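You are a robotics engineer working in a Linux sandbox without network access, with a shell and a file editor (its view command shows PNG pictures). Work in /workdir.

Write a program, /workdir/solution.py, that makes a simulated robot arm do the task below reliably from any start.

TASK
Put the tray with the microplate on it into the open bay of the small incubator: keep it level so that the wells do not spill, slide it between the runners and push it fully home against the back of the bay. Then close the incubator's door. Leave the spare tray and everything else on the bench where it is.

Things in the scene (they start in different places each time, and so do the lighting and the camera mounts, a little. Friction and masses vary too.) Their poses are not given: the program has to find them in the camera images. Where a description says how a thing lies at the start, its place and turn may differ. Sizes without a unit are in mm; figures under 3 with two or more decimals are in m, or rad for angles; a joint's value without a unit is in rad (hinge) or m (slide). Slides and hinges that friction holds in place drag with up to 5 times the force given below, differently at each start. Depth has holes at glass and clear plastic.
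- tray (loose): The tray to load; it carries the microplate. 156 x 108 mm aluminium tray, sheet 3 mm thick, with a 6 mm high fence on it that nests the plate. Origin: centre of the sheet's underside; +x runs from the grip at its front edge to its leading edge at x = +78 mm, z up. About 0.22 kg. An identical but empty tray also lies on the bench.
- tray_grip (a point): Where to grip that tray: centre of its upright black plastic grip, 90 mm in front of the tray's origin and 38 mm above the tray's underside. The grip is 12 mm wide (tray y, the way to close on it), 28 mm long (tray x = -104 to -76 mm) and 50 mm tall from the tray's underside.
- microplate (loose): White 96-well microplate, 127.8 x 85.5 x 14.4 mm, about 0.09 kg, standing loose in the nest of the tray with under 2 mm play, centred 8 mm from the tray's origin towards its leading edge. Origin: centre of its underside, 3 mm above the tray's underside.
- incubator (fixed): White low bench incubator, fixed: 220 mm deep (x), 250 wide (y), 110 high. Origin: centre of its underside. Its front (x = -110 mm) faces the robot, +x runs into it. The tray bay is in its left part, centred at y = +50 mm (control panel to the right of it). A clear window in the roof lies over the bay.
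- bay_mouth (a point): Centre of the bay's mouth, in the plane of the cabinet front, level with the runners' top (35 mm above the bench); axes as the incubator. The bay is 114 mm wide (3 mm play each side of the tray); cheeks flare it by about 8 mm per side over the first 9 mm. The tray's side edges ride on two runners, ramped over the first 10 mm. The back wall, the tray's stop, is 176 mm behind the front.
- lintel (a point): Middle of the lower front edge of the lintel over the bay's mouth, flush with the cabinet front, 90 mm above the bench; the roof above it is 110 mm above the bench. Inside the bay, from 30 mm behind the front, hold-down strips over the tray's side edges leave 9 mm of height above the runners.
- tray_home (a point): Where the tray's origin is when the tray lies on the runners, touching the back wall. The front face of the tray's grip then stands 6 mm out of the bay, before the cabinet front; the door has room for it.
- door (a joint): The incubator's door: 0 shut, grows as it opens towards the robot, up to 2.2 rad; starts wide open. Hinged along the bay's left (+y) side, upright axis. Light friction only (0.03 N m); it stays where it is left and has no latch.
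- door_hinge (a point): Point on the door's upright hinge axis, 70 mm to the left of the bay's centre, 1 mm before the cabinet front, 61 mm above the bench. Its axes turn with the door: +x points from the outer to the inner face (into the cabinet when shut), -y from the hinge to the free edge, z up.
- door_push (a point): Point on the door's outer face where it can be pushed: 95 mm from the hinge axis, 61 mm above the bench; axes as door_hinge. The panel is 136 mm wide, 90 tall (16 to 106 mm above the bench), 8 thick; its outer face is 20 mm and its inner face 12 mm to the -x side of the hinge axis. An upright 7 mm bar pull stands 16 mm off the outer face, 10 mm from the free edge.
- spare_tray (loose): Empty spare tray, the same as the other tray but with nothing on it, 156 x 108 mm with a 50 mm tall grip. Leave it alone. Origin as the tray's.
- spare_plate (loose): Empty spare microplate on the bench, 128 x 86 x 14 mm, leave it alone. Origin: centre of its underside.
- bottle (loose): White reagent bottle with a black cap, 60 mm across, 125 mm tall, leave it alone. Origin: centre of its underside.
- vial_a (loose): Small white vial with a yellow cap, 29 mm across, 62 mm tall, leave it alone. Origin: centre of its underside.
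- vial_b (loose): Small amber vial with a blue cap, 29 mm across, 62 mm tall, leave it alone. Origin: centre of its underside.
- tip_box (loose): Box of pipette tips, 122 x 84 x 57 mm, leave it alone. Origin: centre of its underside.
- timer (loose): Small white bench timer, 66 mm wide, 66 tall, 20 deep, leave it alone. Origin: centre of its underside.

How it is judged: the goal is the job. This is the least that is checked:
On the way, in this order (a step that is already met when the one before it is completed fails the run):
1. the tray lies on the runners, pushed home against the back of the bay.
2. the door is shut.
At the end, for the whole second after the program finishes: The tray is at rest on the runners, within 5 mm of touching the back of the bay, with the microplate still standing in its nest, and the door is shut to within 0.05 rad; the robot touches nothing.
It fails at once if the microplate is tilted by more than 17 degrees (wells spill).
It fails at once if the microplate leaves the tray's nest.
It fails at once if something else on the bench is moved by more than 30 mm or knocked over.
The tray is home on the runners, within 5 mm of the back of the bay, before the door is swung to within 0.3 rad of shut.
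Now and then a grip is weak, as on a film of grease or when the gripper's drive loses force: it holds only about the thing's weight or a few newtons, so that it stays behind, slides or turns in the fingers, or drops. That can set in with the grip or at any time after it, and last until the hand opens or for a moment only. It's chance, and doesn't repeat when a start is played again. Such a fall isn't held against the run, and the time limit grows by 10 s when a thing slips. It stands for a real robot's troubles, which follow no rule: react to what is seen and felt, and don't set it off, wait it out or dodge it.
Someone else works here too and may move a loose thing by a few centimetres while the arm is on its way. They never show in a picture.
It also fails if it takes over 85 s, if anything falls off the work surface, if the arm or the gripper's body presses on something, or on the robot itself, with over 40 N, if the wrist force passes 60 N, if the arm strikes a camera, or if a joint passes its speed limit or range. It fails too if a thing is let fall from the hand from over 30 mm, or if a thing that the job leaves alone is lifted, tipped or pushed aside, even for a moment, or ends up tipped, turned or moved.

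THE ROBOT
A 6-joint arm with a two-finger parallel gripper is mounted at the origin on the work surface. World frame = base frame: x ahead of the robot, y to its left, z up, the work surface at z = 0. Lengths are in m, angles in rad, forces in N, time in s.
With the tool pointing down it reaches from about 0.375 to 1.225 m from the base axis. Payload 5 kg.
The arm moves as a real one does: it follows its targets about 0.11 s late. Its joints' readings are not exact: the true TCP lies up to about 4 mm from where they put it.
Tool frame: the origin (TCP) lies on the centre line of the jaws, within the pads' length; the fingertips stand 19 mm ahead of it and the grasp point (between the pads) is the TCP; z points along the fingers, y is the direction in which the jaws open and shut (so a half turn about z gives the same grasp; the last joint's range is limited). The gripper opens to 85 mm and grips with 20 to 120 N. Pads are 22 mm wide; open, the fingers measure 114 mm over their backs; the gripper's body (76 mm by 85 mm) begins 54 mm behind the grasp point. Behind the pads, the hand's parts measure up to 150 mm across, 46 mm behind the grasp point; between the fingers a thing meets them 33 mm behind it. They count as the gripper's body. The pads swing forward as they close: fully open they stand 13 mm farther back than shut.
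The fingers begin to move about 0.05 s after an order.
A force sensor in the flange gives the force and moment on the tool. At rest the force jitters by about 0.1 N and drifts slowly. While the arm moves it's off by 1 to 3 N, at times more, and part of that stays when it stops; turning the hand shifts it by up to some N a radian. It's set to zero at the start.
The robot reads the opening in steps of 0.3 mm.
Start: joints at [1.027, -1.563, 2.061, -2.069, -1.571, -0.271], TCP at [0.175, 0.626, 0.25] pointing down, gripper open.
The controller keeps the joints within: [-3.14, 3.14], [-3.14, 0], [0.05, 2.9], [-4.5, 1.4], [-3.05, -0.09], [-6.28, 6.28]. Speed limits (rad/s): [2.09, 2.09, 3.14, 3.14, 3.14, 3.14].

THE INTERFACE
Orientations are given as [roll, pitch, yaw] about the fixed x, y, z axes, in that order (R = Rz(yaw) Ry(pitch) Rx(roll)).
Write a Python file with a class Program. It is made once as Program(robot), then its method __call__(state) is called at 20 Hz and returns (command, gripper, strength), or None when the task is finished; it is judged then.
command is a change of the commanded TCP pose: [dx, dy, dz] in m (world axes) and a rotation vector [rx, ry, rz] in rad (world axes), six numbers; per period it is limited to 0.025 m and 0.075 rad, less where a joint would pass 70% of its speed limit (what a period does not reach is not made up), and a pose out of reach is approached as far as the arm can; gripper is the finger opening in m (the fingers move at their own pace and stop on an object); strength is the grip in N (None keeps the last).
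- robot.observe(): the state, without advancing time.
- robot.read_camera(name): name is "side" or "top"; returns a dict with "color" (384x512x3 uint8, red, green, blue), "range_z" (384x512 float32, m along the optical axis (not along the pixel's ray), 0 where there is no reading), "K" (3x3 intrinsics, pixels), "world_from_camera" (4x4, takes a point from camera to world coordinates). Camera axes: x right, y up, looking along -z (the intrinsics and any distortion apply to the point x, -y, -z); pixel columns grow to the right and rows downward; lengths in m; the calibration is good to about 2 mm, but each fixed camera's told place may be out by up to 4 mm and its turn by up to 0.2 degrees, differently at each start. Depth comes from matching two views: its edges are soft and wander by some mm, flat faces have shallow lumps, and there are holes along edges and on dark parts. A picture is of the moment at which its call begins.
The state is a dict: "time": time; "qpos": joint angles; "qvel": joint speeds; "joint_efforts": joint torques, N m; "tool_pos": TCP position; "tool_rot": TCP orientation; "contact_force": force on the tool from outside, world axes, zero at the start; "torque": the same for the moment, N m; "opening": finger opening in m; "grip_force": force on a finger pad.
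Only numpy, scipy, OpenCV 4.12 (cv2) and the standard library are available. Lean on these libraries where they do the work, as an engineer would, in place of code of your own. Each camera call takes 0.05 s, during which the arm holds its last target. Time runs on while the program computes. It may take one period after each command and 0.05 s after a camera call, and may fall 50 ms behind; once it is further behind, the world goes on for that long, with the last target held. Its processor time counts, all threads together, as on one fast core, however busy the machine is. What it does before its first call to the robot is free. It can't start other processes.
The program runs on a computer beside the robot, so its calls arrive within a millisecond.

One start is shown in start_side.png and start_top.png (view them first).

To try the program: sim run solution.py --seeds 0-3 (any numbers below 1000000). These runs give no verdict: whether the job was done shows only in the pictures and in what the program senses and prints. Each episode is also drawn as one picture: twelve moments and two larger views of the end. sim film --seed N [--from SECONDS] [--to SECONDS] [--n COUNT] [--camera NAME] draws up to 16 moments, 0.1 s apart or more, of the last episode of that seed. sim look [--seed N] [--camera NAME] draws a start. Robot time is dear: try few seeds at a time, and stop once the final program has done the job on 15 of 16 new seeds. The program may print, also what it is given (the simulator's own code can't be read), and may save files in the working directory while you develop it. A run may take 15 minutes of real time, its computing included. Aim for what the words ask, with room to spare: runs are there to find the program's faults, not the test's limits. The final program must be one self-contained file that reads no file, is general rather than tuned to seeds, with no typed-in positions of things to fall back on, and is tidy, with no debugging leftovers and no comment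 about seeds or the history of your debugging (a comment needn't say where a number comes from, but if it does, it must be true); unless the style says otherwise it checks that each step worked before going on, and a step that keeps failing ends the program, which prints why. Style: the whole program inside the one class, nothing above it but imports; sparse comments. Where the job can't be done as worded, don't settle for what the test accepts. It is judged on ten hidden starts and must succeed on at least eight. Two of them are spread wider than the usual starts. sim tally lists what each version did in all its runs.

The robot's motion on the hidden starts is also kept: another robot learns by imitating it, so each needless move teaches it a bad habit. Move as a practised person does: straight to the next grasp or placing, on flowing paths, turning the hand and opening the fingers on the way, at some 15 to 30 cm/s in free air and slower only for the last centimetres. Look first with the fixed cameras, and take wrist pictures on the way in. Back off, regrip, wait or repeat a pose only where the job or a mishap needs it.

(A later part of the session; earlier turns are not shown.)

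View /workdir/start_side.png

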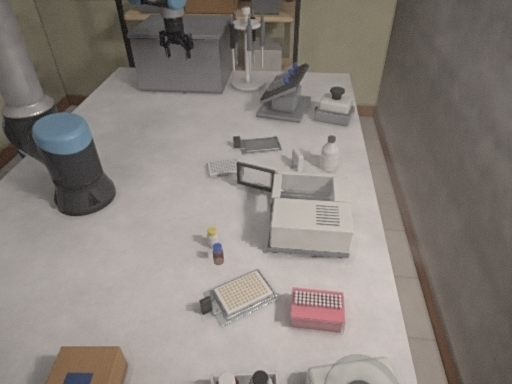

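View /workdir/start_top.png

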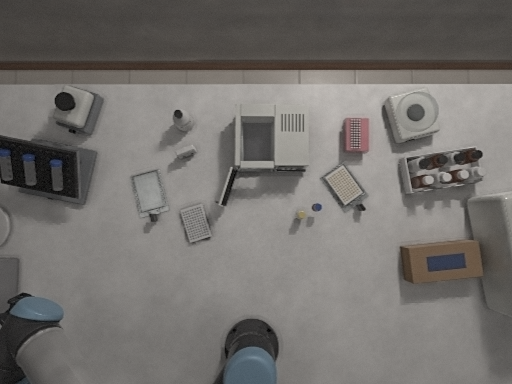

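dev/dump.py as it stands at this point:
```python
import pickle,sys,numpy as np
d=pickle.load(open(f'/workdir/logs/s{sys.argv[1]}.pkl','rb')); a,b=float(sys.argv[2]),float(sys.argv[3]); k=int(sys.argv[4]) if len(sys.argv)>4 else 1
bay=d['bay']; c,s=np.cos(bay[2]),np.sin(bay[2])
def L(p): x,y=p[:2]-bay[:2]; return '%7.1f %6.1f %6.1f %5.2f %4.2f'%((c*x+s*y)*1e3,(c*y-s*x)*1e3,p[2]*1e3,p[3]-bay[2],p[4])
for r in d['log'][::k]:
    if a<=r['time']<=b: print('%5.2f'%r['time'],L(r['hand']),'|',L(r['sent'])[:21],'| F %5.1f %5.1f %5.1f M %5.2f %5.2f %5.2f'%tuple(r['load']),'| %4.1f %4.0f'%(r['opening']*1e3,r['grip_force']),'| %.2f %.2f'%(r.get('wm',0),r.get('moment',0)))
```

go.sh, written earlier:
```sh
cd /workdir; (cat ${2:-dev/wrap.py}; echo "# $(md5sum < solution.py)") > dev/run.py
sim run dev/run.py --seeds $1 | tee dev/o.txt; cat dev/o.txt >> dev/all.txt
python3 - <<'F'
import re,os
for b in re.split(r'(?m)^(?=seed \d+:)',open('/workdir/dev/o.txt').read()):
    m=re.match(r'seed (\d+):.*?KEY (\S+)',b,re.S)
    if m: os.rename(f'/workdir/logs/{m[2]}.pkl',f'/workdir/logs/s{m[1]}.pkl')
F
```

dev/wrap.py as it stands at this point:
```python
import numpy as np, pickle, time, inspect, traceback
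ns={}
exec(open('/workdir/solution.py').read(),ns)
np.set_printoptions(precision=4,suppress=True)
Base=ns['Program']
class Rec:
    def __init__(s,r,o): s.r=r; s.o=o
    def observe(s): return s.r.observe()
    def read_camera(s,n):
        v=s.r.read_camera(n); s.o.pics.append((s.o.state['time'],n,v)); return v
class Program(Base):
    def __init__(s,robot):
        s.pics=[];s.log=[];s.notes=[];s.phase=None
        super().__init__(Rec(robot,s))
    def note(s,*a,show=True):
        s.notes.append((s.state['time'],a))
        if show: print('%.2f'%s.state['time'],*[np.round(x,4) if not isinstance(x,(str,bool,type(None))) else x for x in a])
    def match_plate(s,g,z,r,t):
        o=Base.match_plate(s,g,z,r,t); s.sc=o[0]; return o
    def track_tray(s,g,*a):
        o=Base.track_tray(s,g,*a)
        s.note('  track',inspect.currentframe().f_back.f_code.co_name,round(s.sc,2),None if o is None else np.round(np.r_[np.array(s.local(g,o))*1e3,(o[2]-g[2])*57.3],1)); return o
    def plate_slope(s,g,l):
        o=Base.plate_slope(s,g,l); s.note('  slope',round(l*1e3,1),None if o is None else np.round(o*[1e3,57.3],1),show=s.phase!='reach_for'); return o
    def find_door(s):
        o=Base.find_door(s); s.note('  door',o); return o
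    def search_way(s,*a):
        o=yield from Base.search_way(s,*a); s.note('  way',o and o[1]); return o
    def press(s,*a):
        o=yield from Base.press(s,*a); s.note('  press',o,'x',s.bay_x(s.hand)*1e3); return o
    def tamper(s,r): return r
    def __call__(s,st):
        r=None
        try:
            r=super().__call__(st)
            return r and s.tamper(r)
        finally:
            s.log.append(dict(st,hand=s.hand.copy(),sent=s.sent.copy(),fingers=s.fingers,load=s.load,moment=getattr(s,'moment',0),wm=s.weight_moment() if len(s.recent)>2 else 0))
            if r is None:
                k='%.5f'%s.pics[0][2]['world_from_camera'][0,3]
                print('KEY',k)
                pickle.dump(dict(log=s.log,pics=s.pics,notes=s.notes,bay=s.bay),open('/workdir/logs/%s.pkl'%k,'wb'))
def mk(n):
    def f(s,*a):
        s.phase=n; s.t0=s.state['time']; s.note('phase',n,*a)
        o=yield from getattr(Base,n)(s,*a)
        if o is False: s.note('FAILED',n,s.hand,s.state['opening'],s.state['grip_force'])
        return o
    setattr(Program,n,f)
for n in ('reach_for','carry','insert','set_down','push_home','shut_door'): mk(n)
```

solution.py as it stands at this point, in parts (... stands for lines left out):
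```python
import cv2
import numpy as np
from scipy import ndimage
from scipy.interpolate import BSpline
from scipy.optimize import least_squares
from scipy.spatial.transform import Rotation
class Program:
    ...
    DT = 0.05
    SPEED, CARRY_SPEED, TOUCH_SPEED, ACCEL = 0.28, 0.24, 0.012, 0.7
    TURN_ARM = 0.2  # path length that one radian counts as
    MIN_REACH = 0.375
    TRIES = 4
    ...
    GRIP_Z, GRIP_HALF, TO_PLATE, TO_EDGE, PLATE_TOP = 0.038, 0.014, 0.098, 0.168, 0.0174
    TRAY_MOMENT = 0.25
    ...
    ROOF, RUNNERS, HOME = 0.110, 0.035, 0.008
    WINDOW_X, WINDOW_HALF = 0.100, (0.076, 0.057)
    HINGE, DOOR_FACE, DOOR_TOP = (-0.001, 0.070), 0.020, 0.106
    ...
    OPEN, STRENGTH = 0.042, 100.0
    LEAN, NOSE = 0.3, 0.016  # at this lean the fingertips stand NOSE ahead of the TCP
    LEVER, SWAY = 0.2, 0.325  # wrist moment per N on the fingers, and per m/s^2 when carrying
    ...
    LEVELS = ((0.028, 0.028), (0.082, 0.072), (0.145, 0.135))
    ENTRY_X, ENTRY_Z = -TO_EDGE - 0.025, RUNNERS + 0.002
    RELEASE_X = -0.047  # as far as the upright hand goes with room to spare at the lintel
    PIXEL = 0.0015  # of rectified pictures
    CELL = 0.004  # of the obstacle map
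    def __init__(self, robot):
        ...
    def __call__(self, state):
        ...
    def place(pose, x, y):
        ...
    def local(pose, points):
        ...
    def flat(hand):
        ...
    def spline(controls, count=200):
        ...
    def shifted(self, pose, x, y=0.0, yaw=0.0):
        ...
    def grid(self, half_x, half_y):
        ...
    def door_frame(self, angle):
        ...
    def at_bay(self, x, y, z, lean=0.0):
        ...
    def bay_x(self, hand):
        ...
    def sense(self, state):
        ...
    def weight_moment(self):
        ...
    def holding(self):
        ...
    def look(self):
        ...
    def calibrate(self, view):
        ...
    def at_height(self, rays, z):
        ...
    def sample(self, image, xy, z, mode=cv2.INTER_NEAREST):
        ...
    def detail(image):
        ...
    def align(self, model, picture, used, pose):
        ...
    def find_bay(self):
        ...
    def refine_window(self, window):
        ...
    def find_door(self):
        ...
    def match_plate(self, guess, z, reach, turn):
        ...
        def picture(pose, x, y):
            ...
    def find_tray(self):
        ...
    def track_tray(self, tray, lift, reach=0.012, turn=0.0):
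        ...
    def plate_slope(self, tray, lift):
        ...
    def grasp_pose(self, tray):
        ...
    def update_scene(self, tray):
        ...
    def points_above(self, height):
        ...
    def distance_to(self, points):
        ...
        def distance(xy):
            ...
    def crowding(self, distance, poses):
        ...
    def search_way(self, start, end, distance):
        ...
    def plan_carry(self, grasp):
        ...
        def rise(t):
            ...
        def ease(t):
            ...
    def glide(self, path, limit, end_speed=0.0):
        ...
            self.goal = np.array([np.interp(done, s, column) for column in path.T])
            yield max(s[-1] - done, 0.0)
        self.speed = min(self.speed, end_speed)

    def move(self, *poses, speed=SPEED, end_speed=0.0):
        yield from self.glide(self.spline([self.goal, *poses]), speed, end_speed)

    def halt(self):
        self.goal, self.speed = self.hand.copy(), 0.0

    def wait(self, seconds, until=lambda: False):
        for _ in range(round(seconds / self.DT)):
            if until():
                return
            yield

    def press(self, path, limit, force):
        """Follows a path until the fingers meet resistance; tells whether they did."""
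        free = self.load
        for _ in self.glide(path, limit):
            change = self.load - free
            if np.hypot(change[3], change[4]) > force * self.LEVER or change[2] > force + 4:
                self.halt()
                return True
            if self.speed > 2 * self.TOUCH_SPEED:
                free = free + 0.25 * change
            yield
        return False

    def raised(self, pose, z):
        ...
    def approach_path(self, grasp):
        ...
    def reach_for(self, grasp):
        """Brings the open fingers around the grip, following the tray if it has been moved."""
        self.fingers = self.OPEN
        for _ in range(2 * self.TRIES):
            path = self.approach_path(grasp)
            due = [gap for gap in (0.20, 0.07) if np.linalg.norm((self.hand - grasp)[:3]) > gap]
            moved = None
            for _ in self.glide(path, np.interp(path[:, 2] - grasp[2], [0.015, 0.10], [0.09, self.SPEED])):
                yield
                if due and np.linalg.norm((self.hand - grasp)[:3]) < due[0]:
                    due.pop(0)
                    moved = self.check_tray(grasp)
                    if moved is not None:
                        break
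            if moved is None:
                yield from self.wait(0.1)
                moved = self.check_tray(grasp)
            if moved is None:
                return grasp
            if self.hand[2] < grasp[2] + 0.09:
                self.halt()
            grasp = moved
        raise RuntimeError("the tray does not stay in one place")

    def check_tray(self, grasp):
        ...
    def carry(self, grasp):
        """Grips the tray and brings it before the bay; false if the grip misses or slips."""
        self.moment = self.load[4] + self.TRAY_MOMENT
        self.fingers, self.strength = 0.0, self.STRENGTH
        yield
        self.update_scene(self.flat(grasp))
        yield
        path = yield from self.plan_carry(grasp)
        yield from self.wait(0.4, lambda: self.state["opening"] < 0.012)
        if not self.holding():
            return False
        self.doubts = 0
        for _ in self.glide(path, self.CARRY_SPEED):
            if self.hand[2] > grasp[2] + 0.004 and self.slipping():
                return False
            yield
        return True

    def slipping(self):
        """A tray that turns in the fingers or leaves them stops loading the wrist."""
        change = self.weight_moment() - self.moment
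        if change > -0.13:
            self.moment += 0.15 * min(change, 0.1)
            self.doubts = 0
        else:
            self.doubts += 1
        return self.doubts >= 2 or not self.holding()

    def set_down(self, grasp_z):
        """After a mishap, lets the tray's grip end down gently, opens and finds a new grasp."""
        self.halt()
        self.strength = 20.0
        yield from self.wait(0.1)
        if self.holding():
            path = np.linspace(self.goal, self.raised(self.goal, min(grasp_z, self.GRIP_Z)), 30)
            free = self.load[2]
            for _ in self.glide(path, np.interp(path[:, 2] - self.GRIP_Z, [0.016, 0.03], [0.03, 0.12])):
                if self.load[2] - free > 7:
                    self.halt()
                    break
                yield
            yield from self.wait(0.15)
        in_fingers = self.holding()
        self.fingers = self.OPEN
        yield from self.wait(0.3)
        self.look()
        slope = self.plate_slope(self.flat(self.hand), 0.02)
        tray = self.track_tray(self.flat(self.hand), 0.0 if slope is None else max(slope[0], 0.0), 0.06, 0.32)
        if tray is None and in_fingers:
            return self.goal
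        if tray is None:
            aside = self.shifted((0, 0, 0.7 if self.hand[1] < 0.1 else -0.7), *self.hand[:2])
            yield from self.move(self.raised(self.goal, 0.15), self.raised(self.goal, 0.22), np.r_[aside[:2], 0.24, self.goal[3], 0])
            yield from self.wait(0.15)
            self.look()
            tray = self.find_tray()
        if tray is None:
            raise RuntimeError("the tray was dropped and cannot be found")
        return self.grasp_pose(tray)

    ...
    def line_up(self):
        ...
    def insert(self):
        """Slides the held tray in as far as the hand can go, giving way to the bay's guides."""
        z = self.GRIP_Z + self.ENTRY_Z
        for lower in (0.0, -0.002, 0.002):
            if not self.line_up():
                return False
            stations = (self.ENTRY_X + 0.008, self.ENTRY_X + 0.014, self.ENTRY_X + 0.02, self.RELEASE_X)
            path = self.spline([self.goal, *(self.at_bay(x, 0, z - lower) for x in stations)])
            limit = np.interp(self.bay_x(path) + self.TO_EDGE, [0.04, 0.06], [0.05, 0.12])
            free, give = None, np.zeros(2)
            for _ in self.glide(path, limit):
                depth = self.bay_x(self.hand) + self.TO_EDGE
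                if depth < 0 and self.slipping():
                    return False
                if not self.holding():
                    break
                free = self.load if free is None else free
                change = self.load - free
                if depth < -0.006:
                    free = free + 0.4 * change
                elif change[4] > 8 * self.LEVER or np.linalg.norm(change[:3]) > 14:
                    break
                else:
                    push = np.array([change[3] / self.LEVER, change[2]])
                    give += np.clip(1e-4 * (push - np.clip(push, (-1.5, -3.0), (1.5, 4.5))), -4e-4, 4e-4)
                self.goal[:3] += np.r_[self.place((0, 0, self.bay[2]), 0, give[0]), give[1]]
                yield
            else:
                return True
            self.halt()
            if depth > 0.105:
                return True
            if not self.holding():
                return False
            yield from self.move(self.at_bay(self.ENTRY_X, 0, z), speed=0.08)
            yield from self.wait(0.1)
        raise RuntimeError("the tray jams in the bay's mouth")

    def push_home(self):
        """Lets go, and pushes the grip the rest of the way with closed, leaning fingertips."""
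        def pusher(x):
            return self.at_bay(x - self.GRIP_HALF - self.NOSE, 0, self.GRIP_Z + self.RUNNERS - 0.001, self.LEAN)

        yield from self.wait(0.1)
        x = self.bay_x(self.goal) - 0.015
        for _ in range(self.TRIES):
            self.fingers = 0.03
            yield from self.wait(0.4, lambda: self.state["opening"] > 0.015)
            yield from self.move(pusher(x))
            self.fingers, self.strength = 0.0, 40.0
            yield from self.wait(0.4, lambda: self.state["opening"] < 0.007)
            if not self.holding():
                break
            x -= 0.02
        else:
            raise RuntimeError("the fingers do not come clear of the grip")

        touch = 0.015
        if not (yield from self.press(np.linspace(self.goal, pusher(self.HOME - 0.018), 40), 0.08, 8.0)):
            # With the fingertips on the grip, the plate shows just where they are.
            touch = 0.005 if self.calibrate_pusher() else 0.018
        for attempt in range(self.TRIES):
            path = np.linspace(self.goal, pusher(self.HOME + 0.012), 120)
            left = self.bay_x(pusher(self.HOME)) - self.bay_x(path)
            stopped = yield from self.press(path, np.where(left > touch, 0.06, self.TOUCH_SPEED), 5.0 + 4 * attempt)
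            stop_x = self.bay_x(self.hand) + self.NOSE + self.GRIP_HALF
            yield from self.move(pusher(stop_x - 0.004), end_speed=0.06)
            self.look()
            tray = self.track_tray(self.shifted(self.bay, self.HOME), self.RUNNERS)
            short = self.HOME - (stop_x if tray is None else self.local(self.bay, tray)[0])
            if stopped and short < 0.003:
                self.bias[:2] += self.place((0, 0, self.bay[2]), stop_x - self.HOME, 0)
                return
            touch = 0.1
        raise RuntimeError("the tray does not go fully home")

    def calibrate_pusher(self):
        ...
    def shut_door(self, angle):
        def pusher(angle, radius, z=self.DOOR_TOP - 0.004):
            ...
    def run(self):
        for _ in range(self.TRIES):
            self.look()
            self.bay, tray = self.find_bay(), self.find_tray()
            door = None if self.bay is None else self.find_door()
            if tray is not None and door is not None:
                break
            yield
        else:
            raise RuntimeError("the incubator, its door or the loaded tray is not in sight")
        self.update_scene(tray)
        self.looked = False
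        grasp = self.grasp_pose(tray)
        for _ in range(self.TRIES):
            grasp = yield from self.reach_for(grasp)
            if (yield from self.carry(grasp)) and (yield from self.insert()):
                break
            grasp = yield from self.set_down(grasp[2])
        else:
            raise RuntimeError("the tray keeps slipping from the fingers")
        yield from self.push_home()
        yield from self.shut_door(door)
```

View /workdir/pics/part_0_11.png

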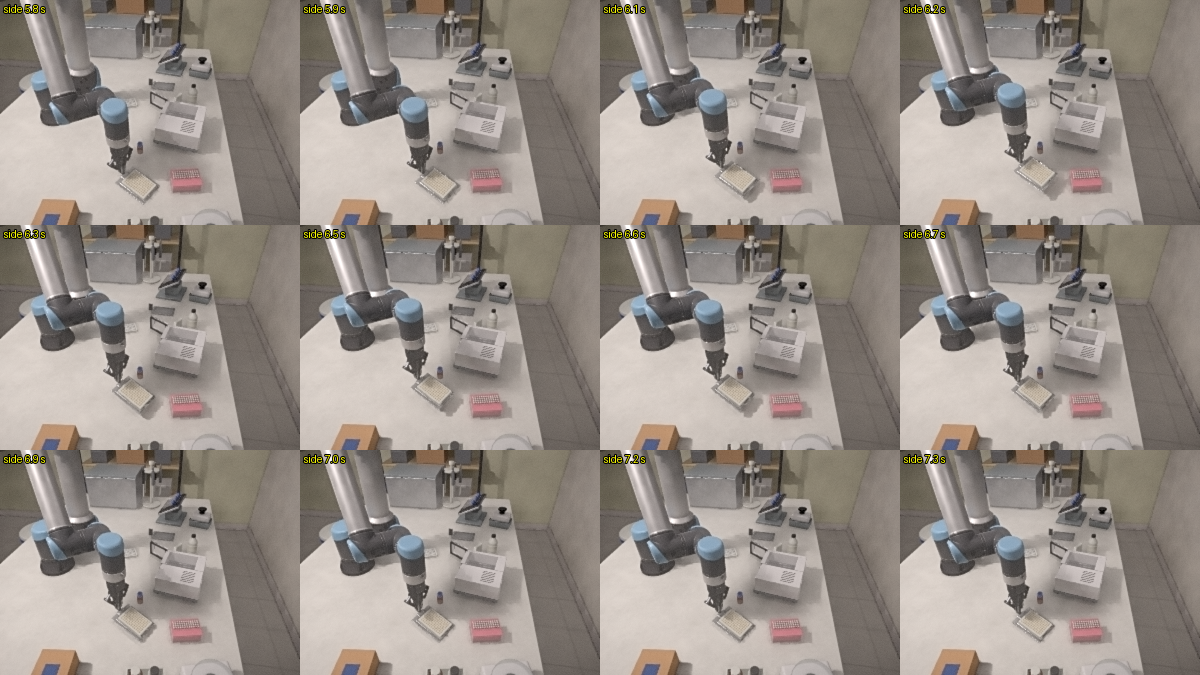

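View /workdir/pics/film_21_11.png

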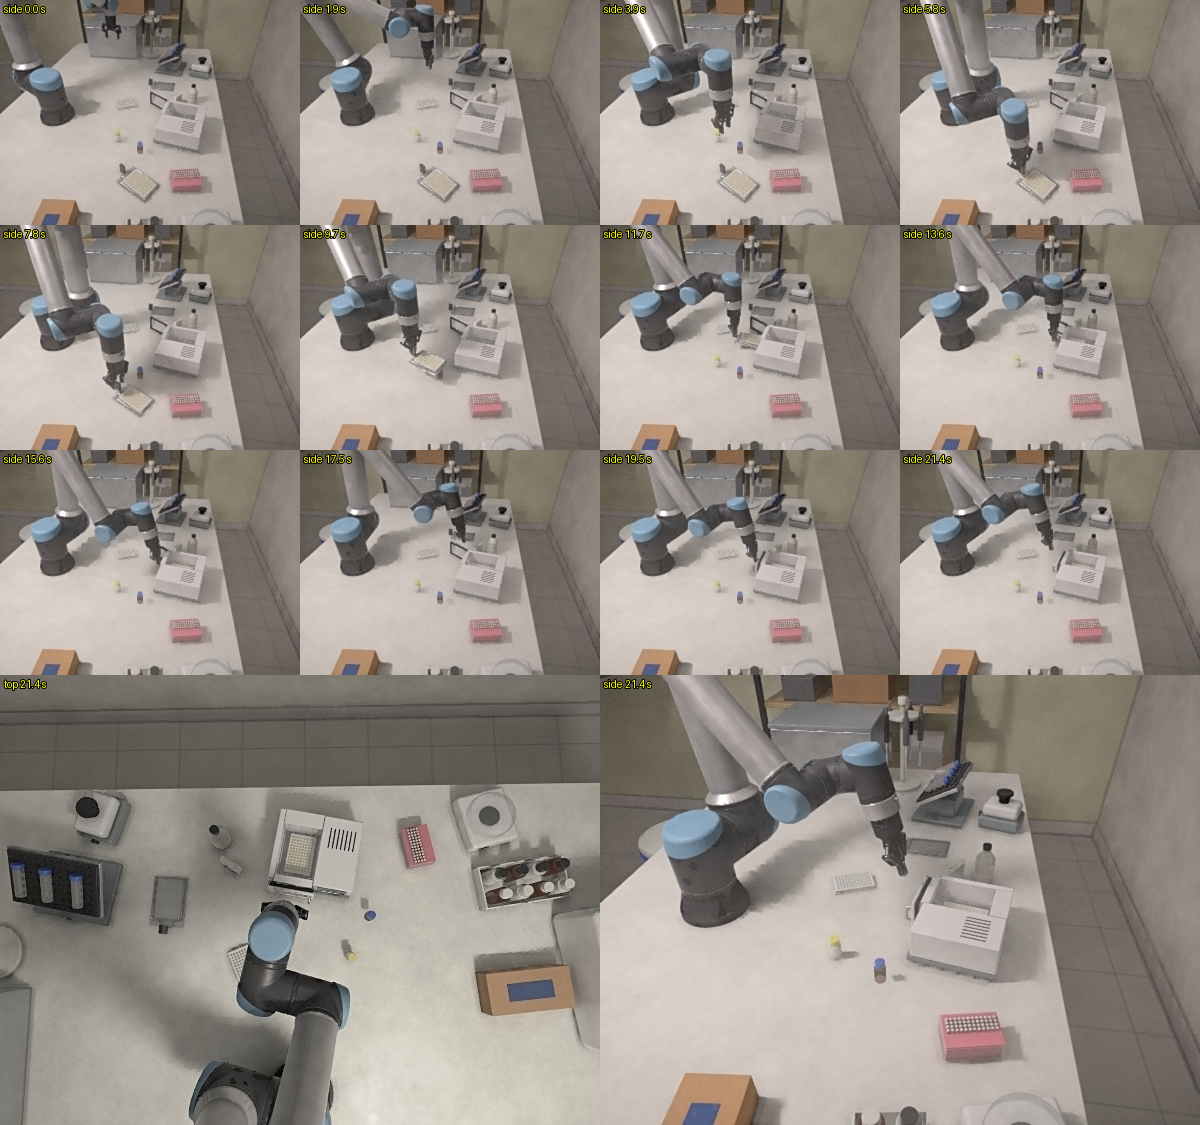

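```bash
cd /workdir; python3 - <<'E'
s=open('solution.py').read()
def rep(a,b):
    global s
    assert s.count(a)==1,(s.count(a),a)
    s=s.replace(a,b)
rep('''    def halt(self):
        self.goal, self.speed = self.hand.copy(), 0.0
''','''    def halt(self, coast=0.0):
        """Takes back the goal's lead over the hand, but for a share to slow down in."""
        self.goal, self.speed = self.hand + coast * (self.sent - self.hand), 0.0
''')
rep('''    def press(self, path, limit, force):''','''    def press(self, path, limit, force, end_speed=0.0):''')
rep('''        for _ in self.glide(path, limit):
            change = self.load - free
            if np.hypot''','''        for _ in self.glide(path, limit, end_speed):
            change = self.load - free
            if np.hypot''')
rep('''                self.halt()
            grasp = moved''','''                self.halt(0.3)
            grasp = moved''')
a=s.index("        path = yield from self.plan_carry(grasp)"); b=s.index("    def slipping")
s=s[:a]+'''        x, y = self.local(self.bay, self.place(self.flat(grasp), self.TO_EDGE, 0))
        in_mouth = x > 0 and abs(y) < 0.015
        if in_mouth:
            path = np.linspace(grasp, np.r_[grasp[:2], self.GRIP_Z + self.ENTRY_Z, grasp[3], 0], 20)
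        else:
            path = yield from self.plan_carry(grasp)
        yield from self.wait(0.4, lambda: self.state["opening"] < 0.012)
        if not self.holding():
            return False
        self.doubts = 0
        for _ in self.glide(path, 0.05 if in_mouth else self.CARRY_SPEED):
            if not in_mouth and self.hand[2] > grasp[2] + 0.004 and self.slipping():
                yield from self.rescue(path)
                return False
            yield
        return True

'''+s[b:]
a=s.index("    def set_down"); b=s.index("        in_fingers = ")
s=s[:a]+'''    def rescue(self, path):
        """Stops after a slip. If the fingers have caught the tray again, levels it and takes it to free bench."""
        self.halt(0.3)
        here = np.linalg.norm(path[:, :4] - self.hand[:4], axis=1).argmin()
        if np.linalg.norm(self.flat(self.hand - path[0]) * (1, 1, self.TO_EDGE)) < 0.012:
            return
        yield from self.wait(0.25)
        if not self.holding() or self.weight_moment() < self.moment - 0.13:
            return
        self.look()
        lift = self.hand[2] - self.GRIP_Z
        slope = self.plate_slope(self.flat(self.hand), lift)
        sag = 0.01 if slope is None else np.clip(lift - slope[0], 0.0, 0.04)
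        rest = path[min(here, len(path) - 2):] + (0, 0, 0.005, 0, sag / self.TO_PLATE)
        yield from self.move(rest[0], speed=0.15)
        yield from self.glide(rest, 0.15)

    def set_down(self):
        """After a mishap, lets the tray down gently, opens the fingers and finds a new grasp."""
        if self.holding():
            path = np.linspace(self.goal, self.raised(self.goal, self.GRIP_Z + 0.002), 30)
            free = self.load[2]
            for _ in self.glide(path, np.interp(path[:, 2] - self.GRIP_Z, [0.022, 0.04], [0.025, 0.08])):
                if self.load[2] - free > 13:
                    self.halt()
                    break
                yield
            yield from self.wait(0.1)
'''+s[b:]
rep("self.set_down(grasp[2])","self.set_down()")
rep('''            stations = (self.ENTRY_X + 0.008, self.ENTRY_X + 0.014, self.ENTRY_X + 0.02, self.RELEASE_X)
''','''            stations = [*(self.bay_x(self.goal) + np.array([0.006, 0.012, 0.018])), self.RELEASE_X]
''')
rep('''                if depth < 0 and self.slipping():
                    return False''','''                if depth < 0 and self.slipping():
                    self.halt()
                    return False''')
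rep("if depth > 0.105:\n","if depth > (0.105 if self.holding() else 0.075):\n")
rep("        x = self.bay_x(self.goal) - 0.015\n","        x = self.bay_x(self.goal) - (0.015 if self.holding() else 0.045)\n")
rep("self.HOME - 0.018), 40), 0.08, 8.0)):","self.HOME - 0.018), 40), 0.08, 8.0, 0.05)):")
rep("short < 0.003:","short < 0.0045:")
rep('''        yield from self.wait(0.4, lambda: self.state["opening"] > 0.015)
''','''        yield from self.wait(0.4, lambda: self.state["opening"] > 0.015)
''')
open('solution.py','w').write(s)
w=open('dev/wrap.py').read()
w=w.replace("s.note('phase',n,*a)","s.note('phase',n,*[x for x in a if np.ndim(x)<2])").replace("'set_down',","'set_down','rescue',")
open('dev/wrap.py','w').write(w)
E
cat > dev/fault.py <<'E'

# fault injection for testing recovery: key = camera x of the seed
import os
_P=Program
class Program(_P):
    cfg=None; t1=None; over=False; first=True
    def conf(s):
        return eval(open('/workdir/dev/faults.txt').read())['%.5f'%s.pics[0][2]['world_from_camera'][0,3]]
    def find_tray(s):
        g=_P.find_tray(s); s.cfg=s.cfg or s.conf()
        if s.first and 'off' in s.cfg: g=g+s.cfg['off']
        s.first=False
        return g
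    def check_tray(s,g):
        if s.cfg.get('blind',0)>0: s.cfg['blind']-=1; return None
        return _P.check_tray(s,g)
    def tamper(s,r):
        c=s.cfg; t=s.state['time']
        if 'phase' not in c: return r
        if s.t1 is None and s.phase==c['phase'] and t-s.t0>=c['at']: s.t1=t; s.note('INJECT',s.hand)
        if s.t1 is not None and not s.over:
            if t-s.t1>c['dur']-.001 or r[1]>.02: s.over=True
            else: return r[0],c['open'],r[2]
        return r
E
cat dev/wrap.py dev/fault.py > dev/wrapf.py
cat > dev/faults.txt <<'E'
{'0.42957':dict(phase='carry',at=1.5,dur=9,open=.0117,off=(.025,-.025,.15)),
 '0.42881':dict(phase='carry',at=1.3,dur=.05,open=.0122,off=(-.02,.03,-.1),blind=1),
 '0.41719':dict(phase='insert',at=1.0,dur=9,open=.0117),
 '0.43493':dict(phase='carry',at=1.6,dur=.05,open=.0122)}
E
bash dev/go.sh 0,2,5,7 dev/wrapf.py
```

```text
seed 0: ran (22.5 s)
  peaks (forces smoothed over 0.04 s; joint_speed as a share of its limit): {'wrist_N': 14.47, 'joint_speed': 0.39}
  printed:
    0.00   door 1.96
    0.00   slope 10.0 [-0.3 -0.4]
    0.00 phase reach_for [0.5249 0.3231 0.038  0.0754 0.    ]
    1.75   track check_tray 0.73 [-0.  -0.1  0.1]
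    2.60   track check_tray 0.66 [ 0.   0.1 -0. ]
    3.20   track check_tray 0.66 [-0.   0.1  0. ]
    3.20 phase carry [0.5249 0.3231 0.038  0.0754 0.    ]
    3.50   way 0.6397
    3.80 phase rescue
    3.80 FAILED carry [ 0.5228  0.3231  0.0466  0.0691 -0.0008] 0.0117 16.5445
    3.80 phase set_down
    4.65   slope 20.0 [-0.2 -1.7]
    4.65   track set_down 0.64 [-0.9 -2.2 -0.5]
    4.65   slope 10.0 [-0.  -0.6]
    4.65 phase reach_for [0.5205 0.3209 0.038  0.0554 0.    ]
    4.90   track check_tray 0.64 [-0.  -0.1  0.1]
    4.90 phase carry [0.5205 0.3209 0.038  0.0554 0.    ]
    5.20   way 0.6221
    6.55 INJECT [ 0.3626  0.2447  0.066  -0.4127 -0.0006]
    6.75 phase rescue
    7.00   slope 27.8 [22.2 -4.3]
    9.05 FAILED carry [ 0.4476  0.0351  0.0799 -0.2033  0.0568] 0.0103 97.573
    9.05 phase set_down
    10.75   slope 20.0 [ 0.4 -2.7]
    10.75   track set_down 0.66 [ 0.8 -3.5 -0.3]
    10.75   slope 10.0 [ 0.4 -2.6]
    10.75 phase reach_for [ 0.4499  0.0301  0.038  -0.2012  0.    ]
    11.10   track check_tray 0.65 [ 0.1  0.  -0. ]
    11.10 phase carry [ 0.4499  0.0301  0.038  -0.2012  0.    ]
    11.40   way 0.0552
    12.20 phase insert
    12.20   slope 36.5 [36.9 -2.3]
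    12.20   track line_up 0.6 [-0.9 -2.7  0.2]
    14.45 phase push_home
    16.30   press False x -44.8057
    16.30   track calibrate_pusher 0.6 [ 4.8 -1.8  0.4]
    17.05   press True x -21.1507
    17.20   track push_home 0.68 [ 0.6 -2.1 -0.1]
    17.20 phase shut_door 1.96
    20.50   press True x -36.8055
    21.15   door 0.0
    KEY 0.43493
seed 2: ran (22.55 s)
  peaks (forces smoothed over 0.04 s; joint_speed as a share of its limit): {'wrist_N': 29.26, 'joint_speed': 0.38}
  printed:
    0.00   door 1.98
    0.00   slope 10.0 [-5.1 -6.4]
    0.00 phase reach_for [ 0.4639  0.341   0.038  -0.4994  0.    ]
    1.75   track check_tray 0.66 [-34.    9.9  -8.5]
    2.70   track check_tray 0.7 [-0.   0.1 -0. ]
    3.30   track check_tray 0.79 [ 0.1  0.2 -0.1]
    3.30 phase carry [ 0.4388  0.3659  0.038  -0.6485  0.    ]
    3.60   way 0.4977
    3.90 phase rescue
    3.90 FAILED carry [ 0.437   0.3644  0.0467 -0.6523 -0.0004] 0.0117 16.9787
    3.90 phase set_down
    4.75   slope 20.0 [-0.9 -0.1]
    4.75   track set_down 0.67 [ 0.5  2.1 -0.3]
    4.75   slope 10.0 [-0.9 -0. ]
    4.75 phase reach_for [ 0.4374  0.3647  0.038  -0.6603  0.    ]
    5.00   track check_tray 0.8 [-0.1 -0.1  0. ]
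    5.00 phase carry [ 0.4374  0.3647  0.038  -0.6603  0.    ]
    5.30   way 0.4912
    6.50 INJECT [ 0.341   0.2257  0.0659 -0.8    -0.0006]
    7.65 phase insert
    7.65   slope 36.8 [ 13.4 -21.1]
    7.65 FAILED insert [ 0.4231  0.0311  0.0748 -0.1766 -0.0005] 0.0117 15.0462
    7.65 phase set_down
    9.30   slope 20.0 [ 0.4 -2.3]
    9.30   track set_down 0.56 [-0.3 -1.5 -0.5]
    9.30   slope 10.0 [ 0.7 -2.2]
    9.30 phase reach_for [ 0.4243  0.0269  0.038  -0.1731  0.    ]
    9.55   track check_tray 0.65 [-0.3 -0.4  0.1]
    9.55 phase carry [ 0.4243  0.0269  0.038  -0.1731  0.    ]
    9.85   way 0.0327
    10.55 phase insert
    10.55   slope 35.7 [35.6 -2.6]
    10.55   track line_up 0.54 [-0.7 -2.8  0.7]
    12.80 phase push_home
    14.65   press False x -44.8087
    14.65   track calibrate_pusher 0.62 [ 2.8 -1.4 -0.1]
    15.40   press True x -21.6841
    15.55   track push_home 0.62 [-0.1 -2.   0.4]
    15.55 phase shut_door 1.98
    17.25   press True x -67.4689
    17.90   door 1.87
    20.55   press True x -36.4239
    21.20   door -0.06
    KEY 0.42957
seed 5: ran (25.06 s, 0.06 s of it while the program computed)
  peaks (forces smoothed over 0.04 s; joint_speed as a share of its limit): {'wrist_N': 25.23, 'joint_speed': 0.38}
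  printed:
    0.00   door 1.73
    0.00   slope 10.0 [-2.9  6.2]
    0.00 phase reach_for [ 0.3928 -0.3053  0.038  -0.5774  0.    ]
    4.51   track check_tray 0.7 [ 33.2 -14.5   5.9]
    4.61   track check_tray 0.72 [-0.   0.2 -0.1]
    5.66   track check_tray 0.68 [-0.  -0.2  0.1]
    5.66 phase carry [ 0.4127 -0.3355  0.038  -0.4752  0.    ]
    5.96   way None
    6.11   way 0.4117
    6.96 INJECT [ 0.4145 -0.2759  0.1197 -0.4175 -0.0002]
    7.16 phase rescue
    7.41   slope 81.7 [74.9 -4.4]
    10.01 FAILED carry [ 0.4428  0.0537  0.0802 -0.0934  0.0678] 0.0103 98.0699
    10.01 phase set_down
    11.71   slope 20.0 [-0.3 -0.2]
    11.71   track set_down 0.7 [ 4.2 -1.7 -0.1]
    11.71   slope 10.0 [-0.6 -0.5]
    11.71 phase reach_for [ 0.448   0.0546  0.038  -0.0924  0.    ]
    12.11   track check_tray 0.63 [-0.   0.2 -0. ]
    12.11 phase carry [ 0.448   0.0546  0.038  -0.0924  0.    ]
    12.41   way 0.0551
    13.16 phase insert
    13.16   slope 36.1 [35.  -0.3]
    13.16   track line_up 0.66 [ 0.3 -1.7 -0.2]
    15.41 phase push_home
    17.26   press False x -44.7938
    17.26   track calibrate_pusher 0.64 [-1.1 -1.1 -0.4]
    18.16   press True x -20.385
    18.31   track push_home 0.68 [ 1.2 -1.1 -0.4]
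    18.31 phase shut_door 1.73
    19.96   press True x -80.733
    20.61   door 1.62
    23.06   press True x -36.6253
    23.71   door -0.02
    KEY 0.42881
seed 7: ran (15.85 s)
  peaks (forces smoothed over 0.04 s; joint_speed as a share of its limit): {'wrist_N': 14.52, 'joint_speed': 0.39}
  printed:
    0.00   door 1.94
    0.00   slope 10.0 [0.2 0.3]
    0.00 phase reach_for [0.3412 0.3477 0.038  0.346  0.    ]
    1.25   track check_tray 0.75 [0. 0. 0.]
    2.05   track check_tray 0.74 [-0.   0.2 -0.1]
    2.70   track check_tray 0.73 [-0.   0.2 -0.1]
    2.70 phase carry [0.3412 0.3477 0.038  0.346  0.    ]
    3.00   way 0.4788
    5.50 phase insert
    5.50   slope 36.9 [37.   0.3]
    5.50   track line_up 0.64 [ 0.5 -3.5 -0.4]
    6.50 INJECT [ 0.475   0.0703  0.0748 -0.1046 -0.0006]
    7.75 phase push_home
    9.60   press False x -44.7879
    9.60   track calibrate_pusher 0.62 [-7.4 -0.1 -0.4]
    10.35   press True x -23.7004
    10.50   track push_home 0.66 [-2.1 -0.3 -0.6]
    10.50 phase shut_door 1.94
    13.85   press True x -36.8252
    14.50   door -0.01
    KEY 0.41719
seed 0 drawn, picture: /workdir/pics/film_25_0.png
seed 2 drawn, picture: /workdir/pics/film_25_2.png
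seed 5 drawn, picture: /workdir/pics/film_25_5.png
seed 7 drawn, picture: /workdir/pics/film_25_7.png
4 run
```

```bash
cd /workdir; python3 dev/dump.py 2 6.4 7.7; echo; python3 dev/dump.py 2 16.8 17.5; echo;  python3 dev/dump.py 5 19.6 20.2; echo; python3 dev/dump.py 0 3.4 4.5; sim tally | tail -3
```

```bash
cd /workdir; sim film --seed 2 --from 6.4 --to 7.9 --n 12 --camera side
```

```text
 6.40  -306.5  204.3   66.0 -0.65 -0.00 |  -307.8  168.5   66.0 | F  -3.9  -4.9  -4.1 M -0.09  0.38 -0.05 | 10.3   98 | 0.27 0.26
 6.45  -307.8  192.6   66.0 -0.64 -0.00 |  -305.5  157.3   66.0 | F  -3.1  -2.7  -2.4 M -0.04  0.40 -0.08 | 10.3   98 | 0.26 0.26
 6.50  -308.0  180.9   65.9 -0.64 -0.00 |  -302.1  146.6   66.0 | F  -3.1  -4.2  -3.3 M -0.08  0.39 -0.06 | 10.3   97 | 0.29 0.27
 6.55  -307.0  169.5   65.9 -0.62 -0.00 |  -298.0  136.4   66.0 | F  -2.6  -2.8  -4.1 M -0.10  0.37 -0.07 | 10.3   97 | 0.28 0.27
 6.60  -304.9  158.4   65.8 -0.61 -0.00 |  -293.3  126.8   66.0 | F  -2.9  -5.8  -4.2 M -0.13  0.34 -0.09 | 11.7   17 | 0.28 0.27
 6.65  -301.8  147.8   65.8 -0.58 -0.00 |  -288.1  117.5   66.0 | F  -3.0  -5.0  -5.3 M -0.09  0.26 -0.06 | 11.7   15 | 0.26 0.27
 6.70  -297.9  137.7   65.8 -0.56 -0.00 |  -282.6  108.6   66.0 | F  -3.3  -2.1  -4.7 M -0.06  0.23 -0.05 | 11.7   15 | 0.20 0.26
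 6.75  -293.3  128.0   65.9 -0.54 -0.00 |  -276.8  100.1   66.0 | F  -2.5  -1.7  -3.5 M -0.05  0.24 -0.05 | 11.7   15 | 0.19 0.25
 6.80  -288.3  118.7   65.8 -0.51 -0.00 |  -270.8   91.8   66.1 | F  -2.0  -0.8  -3.4 M -0.02  0.11  0.04 | 11.7   15 | 0.22 0.25
 6.85  -282.9  109.8   65.8 -0.48 -0.00 |  -264.6   83.7   66.5 | F  -2.4  -2.5  -2.6 M -0.00  0.22 -0.04 | 11.7   15 | 0.08 0.25
 6.90  -277.2  101.2   65.9 -0.45 -0.00 |  -258.4   75.9   67.1 | F  -3.6  -3.6  -2.4 M -0.01  0.22 -0.06 | 11.7   15 | 0.21 0.24
 6.95  -271.3   92.9   66.0 -0.42 -0.00 |  -252.0   68.2   67.9 | F  -3.0  -2.6  -3.2 M -0.01  0.23 -0.05 | 11.7   15 | 0.21 0.24
 7.00  -265.2   84.8   66.4 -0.39 -0.00 |  -245.6   60.6   68.8 | F  -2.0  -2.1  -3.7 M  0.01  0.23 -0.04 | 11.7   15 | 0.22 0.23
 7.05  -259.0   76.9   67.0 -0.35 -0.00 |  -239.1   53.1   69.8 | F  -3.9  -1.8  -3.6 M  0.03  0.26 -0.05 | 11.7   15 | 0.23 0.23
 7.10  -252.7   69.1   67.7 -0.32 -0.00 |  -232.6   45.7   70.9 | F  -3.4  -1.9  -2.7 M  0.02  0.23 -0.05 | 11.7   15 | 0.25 0.24
 7.15  -246.3   61.5   68.6 -0.29 -0.00 |  -226.2   38.4   72.0 | F  -1.7  -1.8  -2.3 M  0.02  0.23 -0.05 | 11.7   15 | 0.22 0.23
 7.20  -239.8   54.0   69.6 -0.25 -0.00 |  -219.7   31.1   72.9 | F  -2.6  -2.6  -3.4 M  0.02  0.23 -0.05 | 11.7   15 | 0.23 0.23
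 7.25  -233.4   46.6   70.6 -0.22 -0.00 |  -213.3   23.8   73.7 | F  -3.7  -3.0  -2.7 M  0.03  0.23 -0.05 | 11.7   15 | 0.23 0.23
 7.30  -226.9   39.3   71.6 -0.19 -0.00 |  -207.4   17.1   74.3 | F  -2.5  -1.9  -2.4 M  0.05  0.23 -0.04 | 11.7   15 | 0.23 0.23
 7.35  -220.4   31.9   72.6 -0.15 -0.00 |  -202.6   11.5   74.7 | F  -4.7  -2.1  -3.6 M  0.00  0.18 -0.05 | 11.7   15 | 0.23 0.23
 7.40  -214.2   24.9   73.4 -0.12 -0.00 |  -198.8    7.0   74.9 | F  -3.3  -2.5  -3.7 M -0.03  0.15 -0.05 | 11.7   15 | 0.23 0.23
 7.45  -208.6   18.5   74.0 -0.09 -0.00 |  -195.9    3.5   75.0 | F  -2.2  -3.1  -3.4 M -0.06  0.13 -0.05 | 11.7   15 | 0.23 0.23
 7.50  -203.8   12.9   74.4 -0.06 -0.00 |  -194.0    1.2   75.0 | F  -1.6  -2.2  -3.6 M -0.06  0.03 -0.06 | 11.7   15 | 0.25 0.23
 7.55  -200.0    8.3   74.6 -0.04 -0.00 |  -193.2    0.2   75.0 | F  -1.8  -2.5  -2.9 M -0.09  0.07 -0.06 | 11.7   15 | 0.16 0.22
 7.60  -197.0    4.8   74.8 -0.02 -0.00 |  -193.0   -0.0   75.0 | F  -1.9  -2.7  -2.7 M -0.11  0.08 -0.05 | 11.7   15 | 0.20 0.22
 7.65  -195.1    2.4   74.8 -0.01 -0.00 |  -193.0   -0.0   71.2 | F  -2.7  -3.0  -3.4 M -0.09  0.10 -0.05 | 11.7   15 | 0.21 0.22

16.80   -46.4  156.7  134.7 -0.01 0.30 |   -47.1  158.4  113.5 | F  -4.1  -1.9   0.8 M  0.14  0.56 -0.01 |  0.0    0 | 0.56 0.26
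16.85   -46.4  157.9  128.5 -0.01 0.30 |   -48.2  157.7  108.0 | F  -2.6  -2.1   0.9 M  0.09  0.55 -0.02 |  0.0    0 | 0.56 0.26
16.90   -46.7  158.3  121.5 -0.01 0.30 |   -50.1  156.5  104.8 | F  -3.4  -2.6   2.7 M  0.07  0.57 -0.03 |  0.0    0 | 0.59 0.26
16.95   -47.4  158.0  114.9 -0.01 0.30 |   -53.1  154.6  102.9 | F  -2.0  -1.9  -0.5 M  0.07  0.57 -0.02 |  0.0    0 | 0.63 0.26
17.00   -48.7  157.3  109.7 -0.01 0.30 |   -57.6  151.5  102.1 | F  -1.6  -2.3  -1.5 M  0.08  0.57 -0.03 |  0.0    0 | 0.65 0.26
17.05   -50.7  156.0  106.1 -0.01 0.30 |   -63.4  147.2  102.0 | F  -2.2  -1.0  -0.5 M  0.09  0.55 -0.02 |  0.0    0 | 0.67 0.26
17.10   -53.9  153.9  103.9 -0.01 0.30 |   -69.7  141.6  102.0 | F  -1.9   0.6  -1.0 M  0.11  0.52 -0.01 |  0.0    0 | 0.68 0.26
17.15   -58.2  150.8  102.7 -0.01 0.30 |   -75.6  135.4  102.0 | F  -3.3  -0.8  -0.8 M  0.13  0.52 -0.01 |  0.0    0 | 0.67 0.26
17.20   -63.5  146.5  102.3 -0.01 0.30 |   -80.9  128.7  102.0 | F  -3.4  -1.2  -0.9 M  0.11  0.57 -0.01 |  0.0    0 | 0.65 0.26
17.25   -69.2  141.3  102.1 -0.01 0.30 |   -68.4  141.9  102.1 | F   2.0   1.3  -3.2 M  0.67 -0.62  0.23 | -0.0    2 | 0.62 0.26
17.30   -74.1  136.3  102.0 -0.01 0.30 |   -66.2  143.7  102.5 | F  -7.1  -6.0   0.5 M -0.58  1.13 -0.23 |  0.0    0 | -0.72 0.26
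17.35   -73.9  136.9  101.7 -0.01 0.30 |   -62.8  146.4  103.8 | F  -5.2  -1.6  -1.0 M -0.12  0.86 -0.09 |  0.0    0 | 0.46 0.26
17.40   -70.2  140.0  102.1 -0.01 0.30 |   -58.5  149.6  107.0 | F  -3.5  -1.7  -0.4 M  0.04  0.57 -0.04 |  0.0    0 | 0.42 0.26
17.45   -66.6  143.1  103.0 -0.01 0.30 |   -54.0  152.9  112.3 | F  -3.3  -1.8  -2.0 M  0.03  0.63 -0.05 |  0.0    0 | 0.57 0.26
17.50   -62.9  146.1  104.7 -0.01 0.30 |   -49.5  155.9  120.1 | F  -3.2  -2.6  -2.3 M  0.03  0.67 -0.04 |  0.0    0 | 0.62 0.26

19.61   -62.2  144.2  124.4  0.00 0.30 |   -64.5  142.5  105.8 | F   3.0  -0.3   0.6 M -0.01  0.41 -0.07 |  0.0    0 | 0.42 -0.03
19.66   -62.7  144.1  117.4  0.00 0.30 |   -66.5  140.4  103.5 | F   2.8   0.2   0.2 M -0.02  0.43 -0.07 |  0.0    0 | 0.45 -0.03
19.71   -63.5  143.4  111.6  0.00 0.30 |   -69.6  137.0  102.3 | F   3.0  -0.0  -0.6 M -0.00  0.42 -0.08 |  0.0    0 | 0.48 -0.03
19.76   -65.0  142.0  107.3  0.00 0.30 |   -73.8  132.1  102.0 | F   3.2  -0.1  -0.6 M  0.04  0.41 -0.06 |  0.0    0 | 0.50 -0.03
19.81   -67.1  139.7  104.6  0.00 0.30 |   -78.6  125.5  102.0 | F   3.9  -0.2  -0.2 M  0.03  0.39 -0.06 |  0.0    0 | 0.50 -0.03
19.86   -70.2  136.1  103.0  0.00 0.30 |   -83.0  118.2  102.0 | F   3.0   0.0   0.8 M  0.08  0.39 -0.05 |  0.0    0 | 0.50 -0.03
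19.91   -74.0  131.2  102.4  0.00 0.30 |   -86.8  110.6  102.0 | F   4.4  -0.3   0.0 M  0.04  0.39 -0.07 |  0.0    0 | 0.49 -0.03
19.96   -78.2  125.2  102.1  0.00 0.30 |   -77.6  126.0  102.2 | F   5.6   2.7   0.8 M  0.88 -0.57  0.25 | -0.0    1 | 0.44 -0.03
20.01   -81.8  119.4  102.0  0.00 0.30 |   -75.8  128.1  102.5 | F   0.1  -7.8   1.6 M -0.78  0.71 -0.33 | -0.0    0 | -0.64 -0.03
20.06   -81.6  120.1  101.8  0.00 0.30 |   -73.0  131.5  103.8 | F   0.5  -3.2  -0.7 M -0.25  0.65 -0.14 |  0.0    0 | 0.21 -0.03
20.11   -78.8  123.8  102.2  0.00 0.30 |   -69.5  135.6  107.0 | F   1.7  -2.8   1.3 M -0.09  0.43 -0.08 |  0.0    0 | 0.32 -0.03
20.16   -76.0  127.5  103.0  0.00 0.30 |   -65.8  139.7  112.4 | F   2.0  -2.7  -0.2 M -0.10  0.50 -0.08 |  0.0    0 | 0.42 -0.03

 3.40  -175.8  298.5   38.0  0.27 -0.00 |  -175.8  298.5   38.0 | F   7.8  -9.4   0.3 M -0.31 -0.26 -0.10 | 28.8    0 | -0.27 -0.02
 3.45  -175.8  298.5   38.0  0.27 -0.00 |  -175.8  298.5   38.0 | F   7.8  -9.3   0.1 M -0.31 -0.26 -0.10 | 21.2    0 | -0.26 -0.02
 3.50  -175.8  298.6   38.0  0.27 0.00 |  -175.8  298.5   38.0 | F   7.9  -8.8   0.4 M -0.24 -0.27 -0.10 | 13.6    0 | -0.27 -0.02
 3.55  -175.5  298.7   38.3  0.27 0.00 |  -175.8  298.5   39.0 | F   7.7 -10.1   5.4 M -0.32 -0.20 -0.14 | 10.3   98 | -0.31 -0.02
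 3.60  -175.6  298.7   38.3  0.27 0.00 |  -176.1  298.5   41.8 | F   8.2  -9.2  -0.0 M -0.21 -0.46 -0.13 | 10.3   97 | -0.16 -0.02
 3.65  -175.8  298.5   38.5  0.27 -0.00 |  -177.0  298.3   46.2 | F   7.8  -9.2  -2.8 M -0.24 -0.28 -0.10 | 10.3   97 | -0.43 -0.02
 3.70  -176.2  298.4   39.8  0.27 -0.00 |  -179.2  298.0   51.9 | F   7.8  -9.6  -3.0 M -0.31 -0.24 -0.11 | 10.3   97 | -0.27 -0.02
 3.75  -176.7  298.3   42.5  0.27 -0.00 |  -183.0  297.3   57.3 | F   8.6  -9.0  -3.8 M -0.21 -0.36 -0.09 | 10.9   75 | -0.22 -0.02
 3.80  -177.9  298.1   46.6  0.27 -0.00 |  -179.4  297.9   48.9 | F   9.1  -9.8  -1.9 M -0.24 -0.40 -0.09 | 11.7   17 | -0.27 -0.02
 3.85  -179.7  297.9   51.0  0.26 -0.00 |  -179.4  297.9   47.6 | F   6.9  -9.2   2.1 M -0.21 -0.04 -0.09 | 11.7   11 | -0.31 -0.02
 3.90  -179.9  298.0   51.8  0.26 0.00 |  -179.4  297.9   46.4 | F   7.7  -9.3   1.1 M -0.15 -0.21 -0.10 | 11.7    9 | -0.27 -0.02
 3.95  -179.6  298.0   50.1  0.26 0.00 |  -179.4  297.9   45.1 | F   7.9  -8.5   0.5 M -0.16 -0.27 -0.10 | 11.7   10 | -0.26 -0.02
 4.00  -179.4  297.9   48.3  0.26 0.00 |  -179.4  297.9   43.9 | F   7.1  -8.2   0.7 M -0.14 -0.26 -0.10 | 11.7   11 | -0.24 -0.02
 4.05  -179.4  297.9   46.8  0.26 -0.00 |  -179.4  297.9   42.6 | F   7.9  -8.8   1.0 M -0.13 -0.27 -0.11 | 11.7   11 | -0.26 -0.02
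 4.10  -179.4  297.9   45.4  0.26 -0.00 |  -179.4  297.9   41.4 | F   7.9  -9.2   1.3 M -0.13 -0.27 -0.10 | 11.7   12 | -0.26 -0.02
 4.15  -179.3  297.9   44.1  0.26 -0.00 |  -179.4  297.9   40.2 | F   7.7  -8.8   1.4 M -0.13 -0.27 -0.11 | 11.7   12 | -0.26 -0.02
 4.20  -179.3  297.9   42.8  0.26 -0.00 |  -179.4  297.9   40.0 | F   8.1  -9.1   1.9 M -0.14 -0.27 -0.11 | 11.7   13 | -0.27 -0.02
 4.25  -179.3  297.9   41.6  0.26 -0.00 |  -179.4  297.9   40.0 | F   8.2  -9.1   1.6 M -0.11 -0.29 -0.10 | 11.7   12 | -0.26 -0.02
 4.30  -179.4  297.9   40.8  0.26 -0.00 |  -179.4  297.9   40.0 | F   8.1  -9.0   1.2 M -0.12 -0.28 -0.11 | 11.7   11 | -0.29 -0.02
 4.35  -179.4  297.9   40.3  0.26 -0.00 |  -179.4  297.9   40.0 | F   7.8  -9.3   1.0 M -0.13 -0.26 -0.11 | 11.7   11 | -0.29 -0.02
 4.40  -179.4  297.9   40.2  0.26 -0.00 |  -179.4  297.9   40.0 | F   7.4  -8.9   1.3 M -0.17 -0.25 -0.11 | 11.7   11 | -0.26 -0.02
 4.45  -179.4  297.9   40.1  0.26 -0.00 |  -179.4  297.9   40.0 | F   7.9  -9.1  -0.0 M -0.31 -0.26 -0.10 | 17.7    0 | -0.24 -0.02
 4.50  -179.4  297.9   40.0  0.26 -0.00 |  -179.4  297.9   40.0 | F   8.1  -9.3   0.2 M -0.31 -0.27 -0.10 | 25.0    0 | -0.26 -0.02
version 5, dev/run.py: 4 runs, on seeds 2,6-7,11; peak wrist force 26 N, highest fall 4 mm, largest shift of a thing to be left alone 0 mm
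version 6, dev/run.py: 4 runs, on seeds 0,2,5,7; peak wrist force 29 N, highest fall 2 mm, largest shift of a thing to be left alone 0 mm
The program as it stands hasn't run.
```

```text
picture: /workdir/pics/part_1_2.png
```

View /workdir/pics/part_1_2.png

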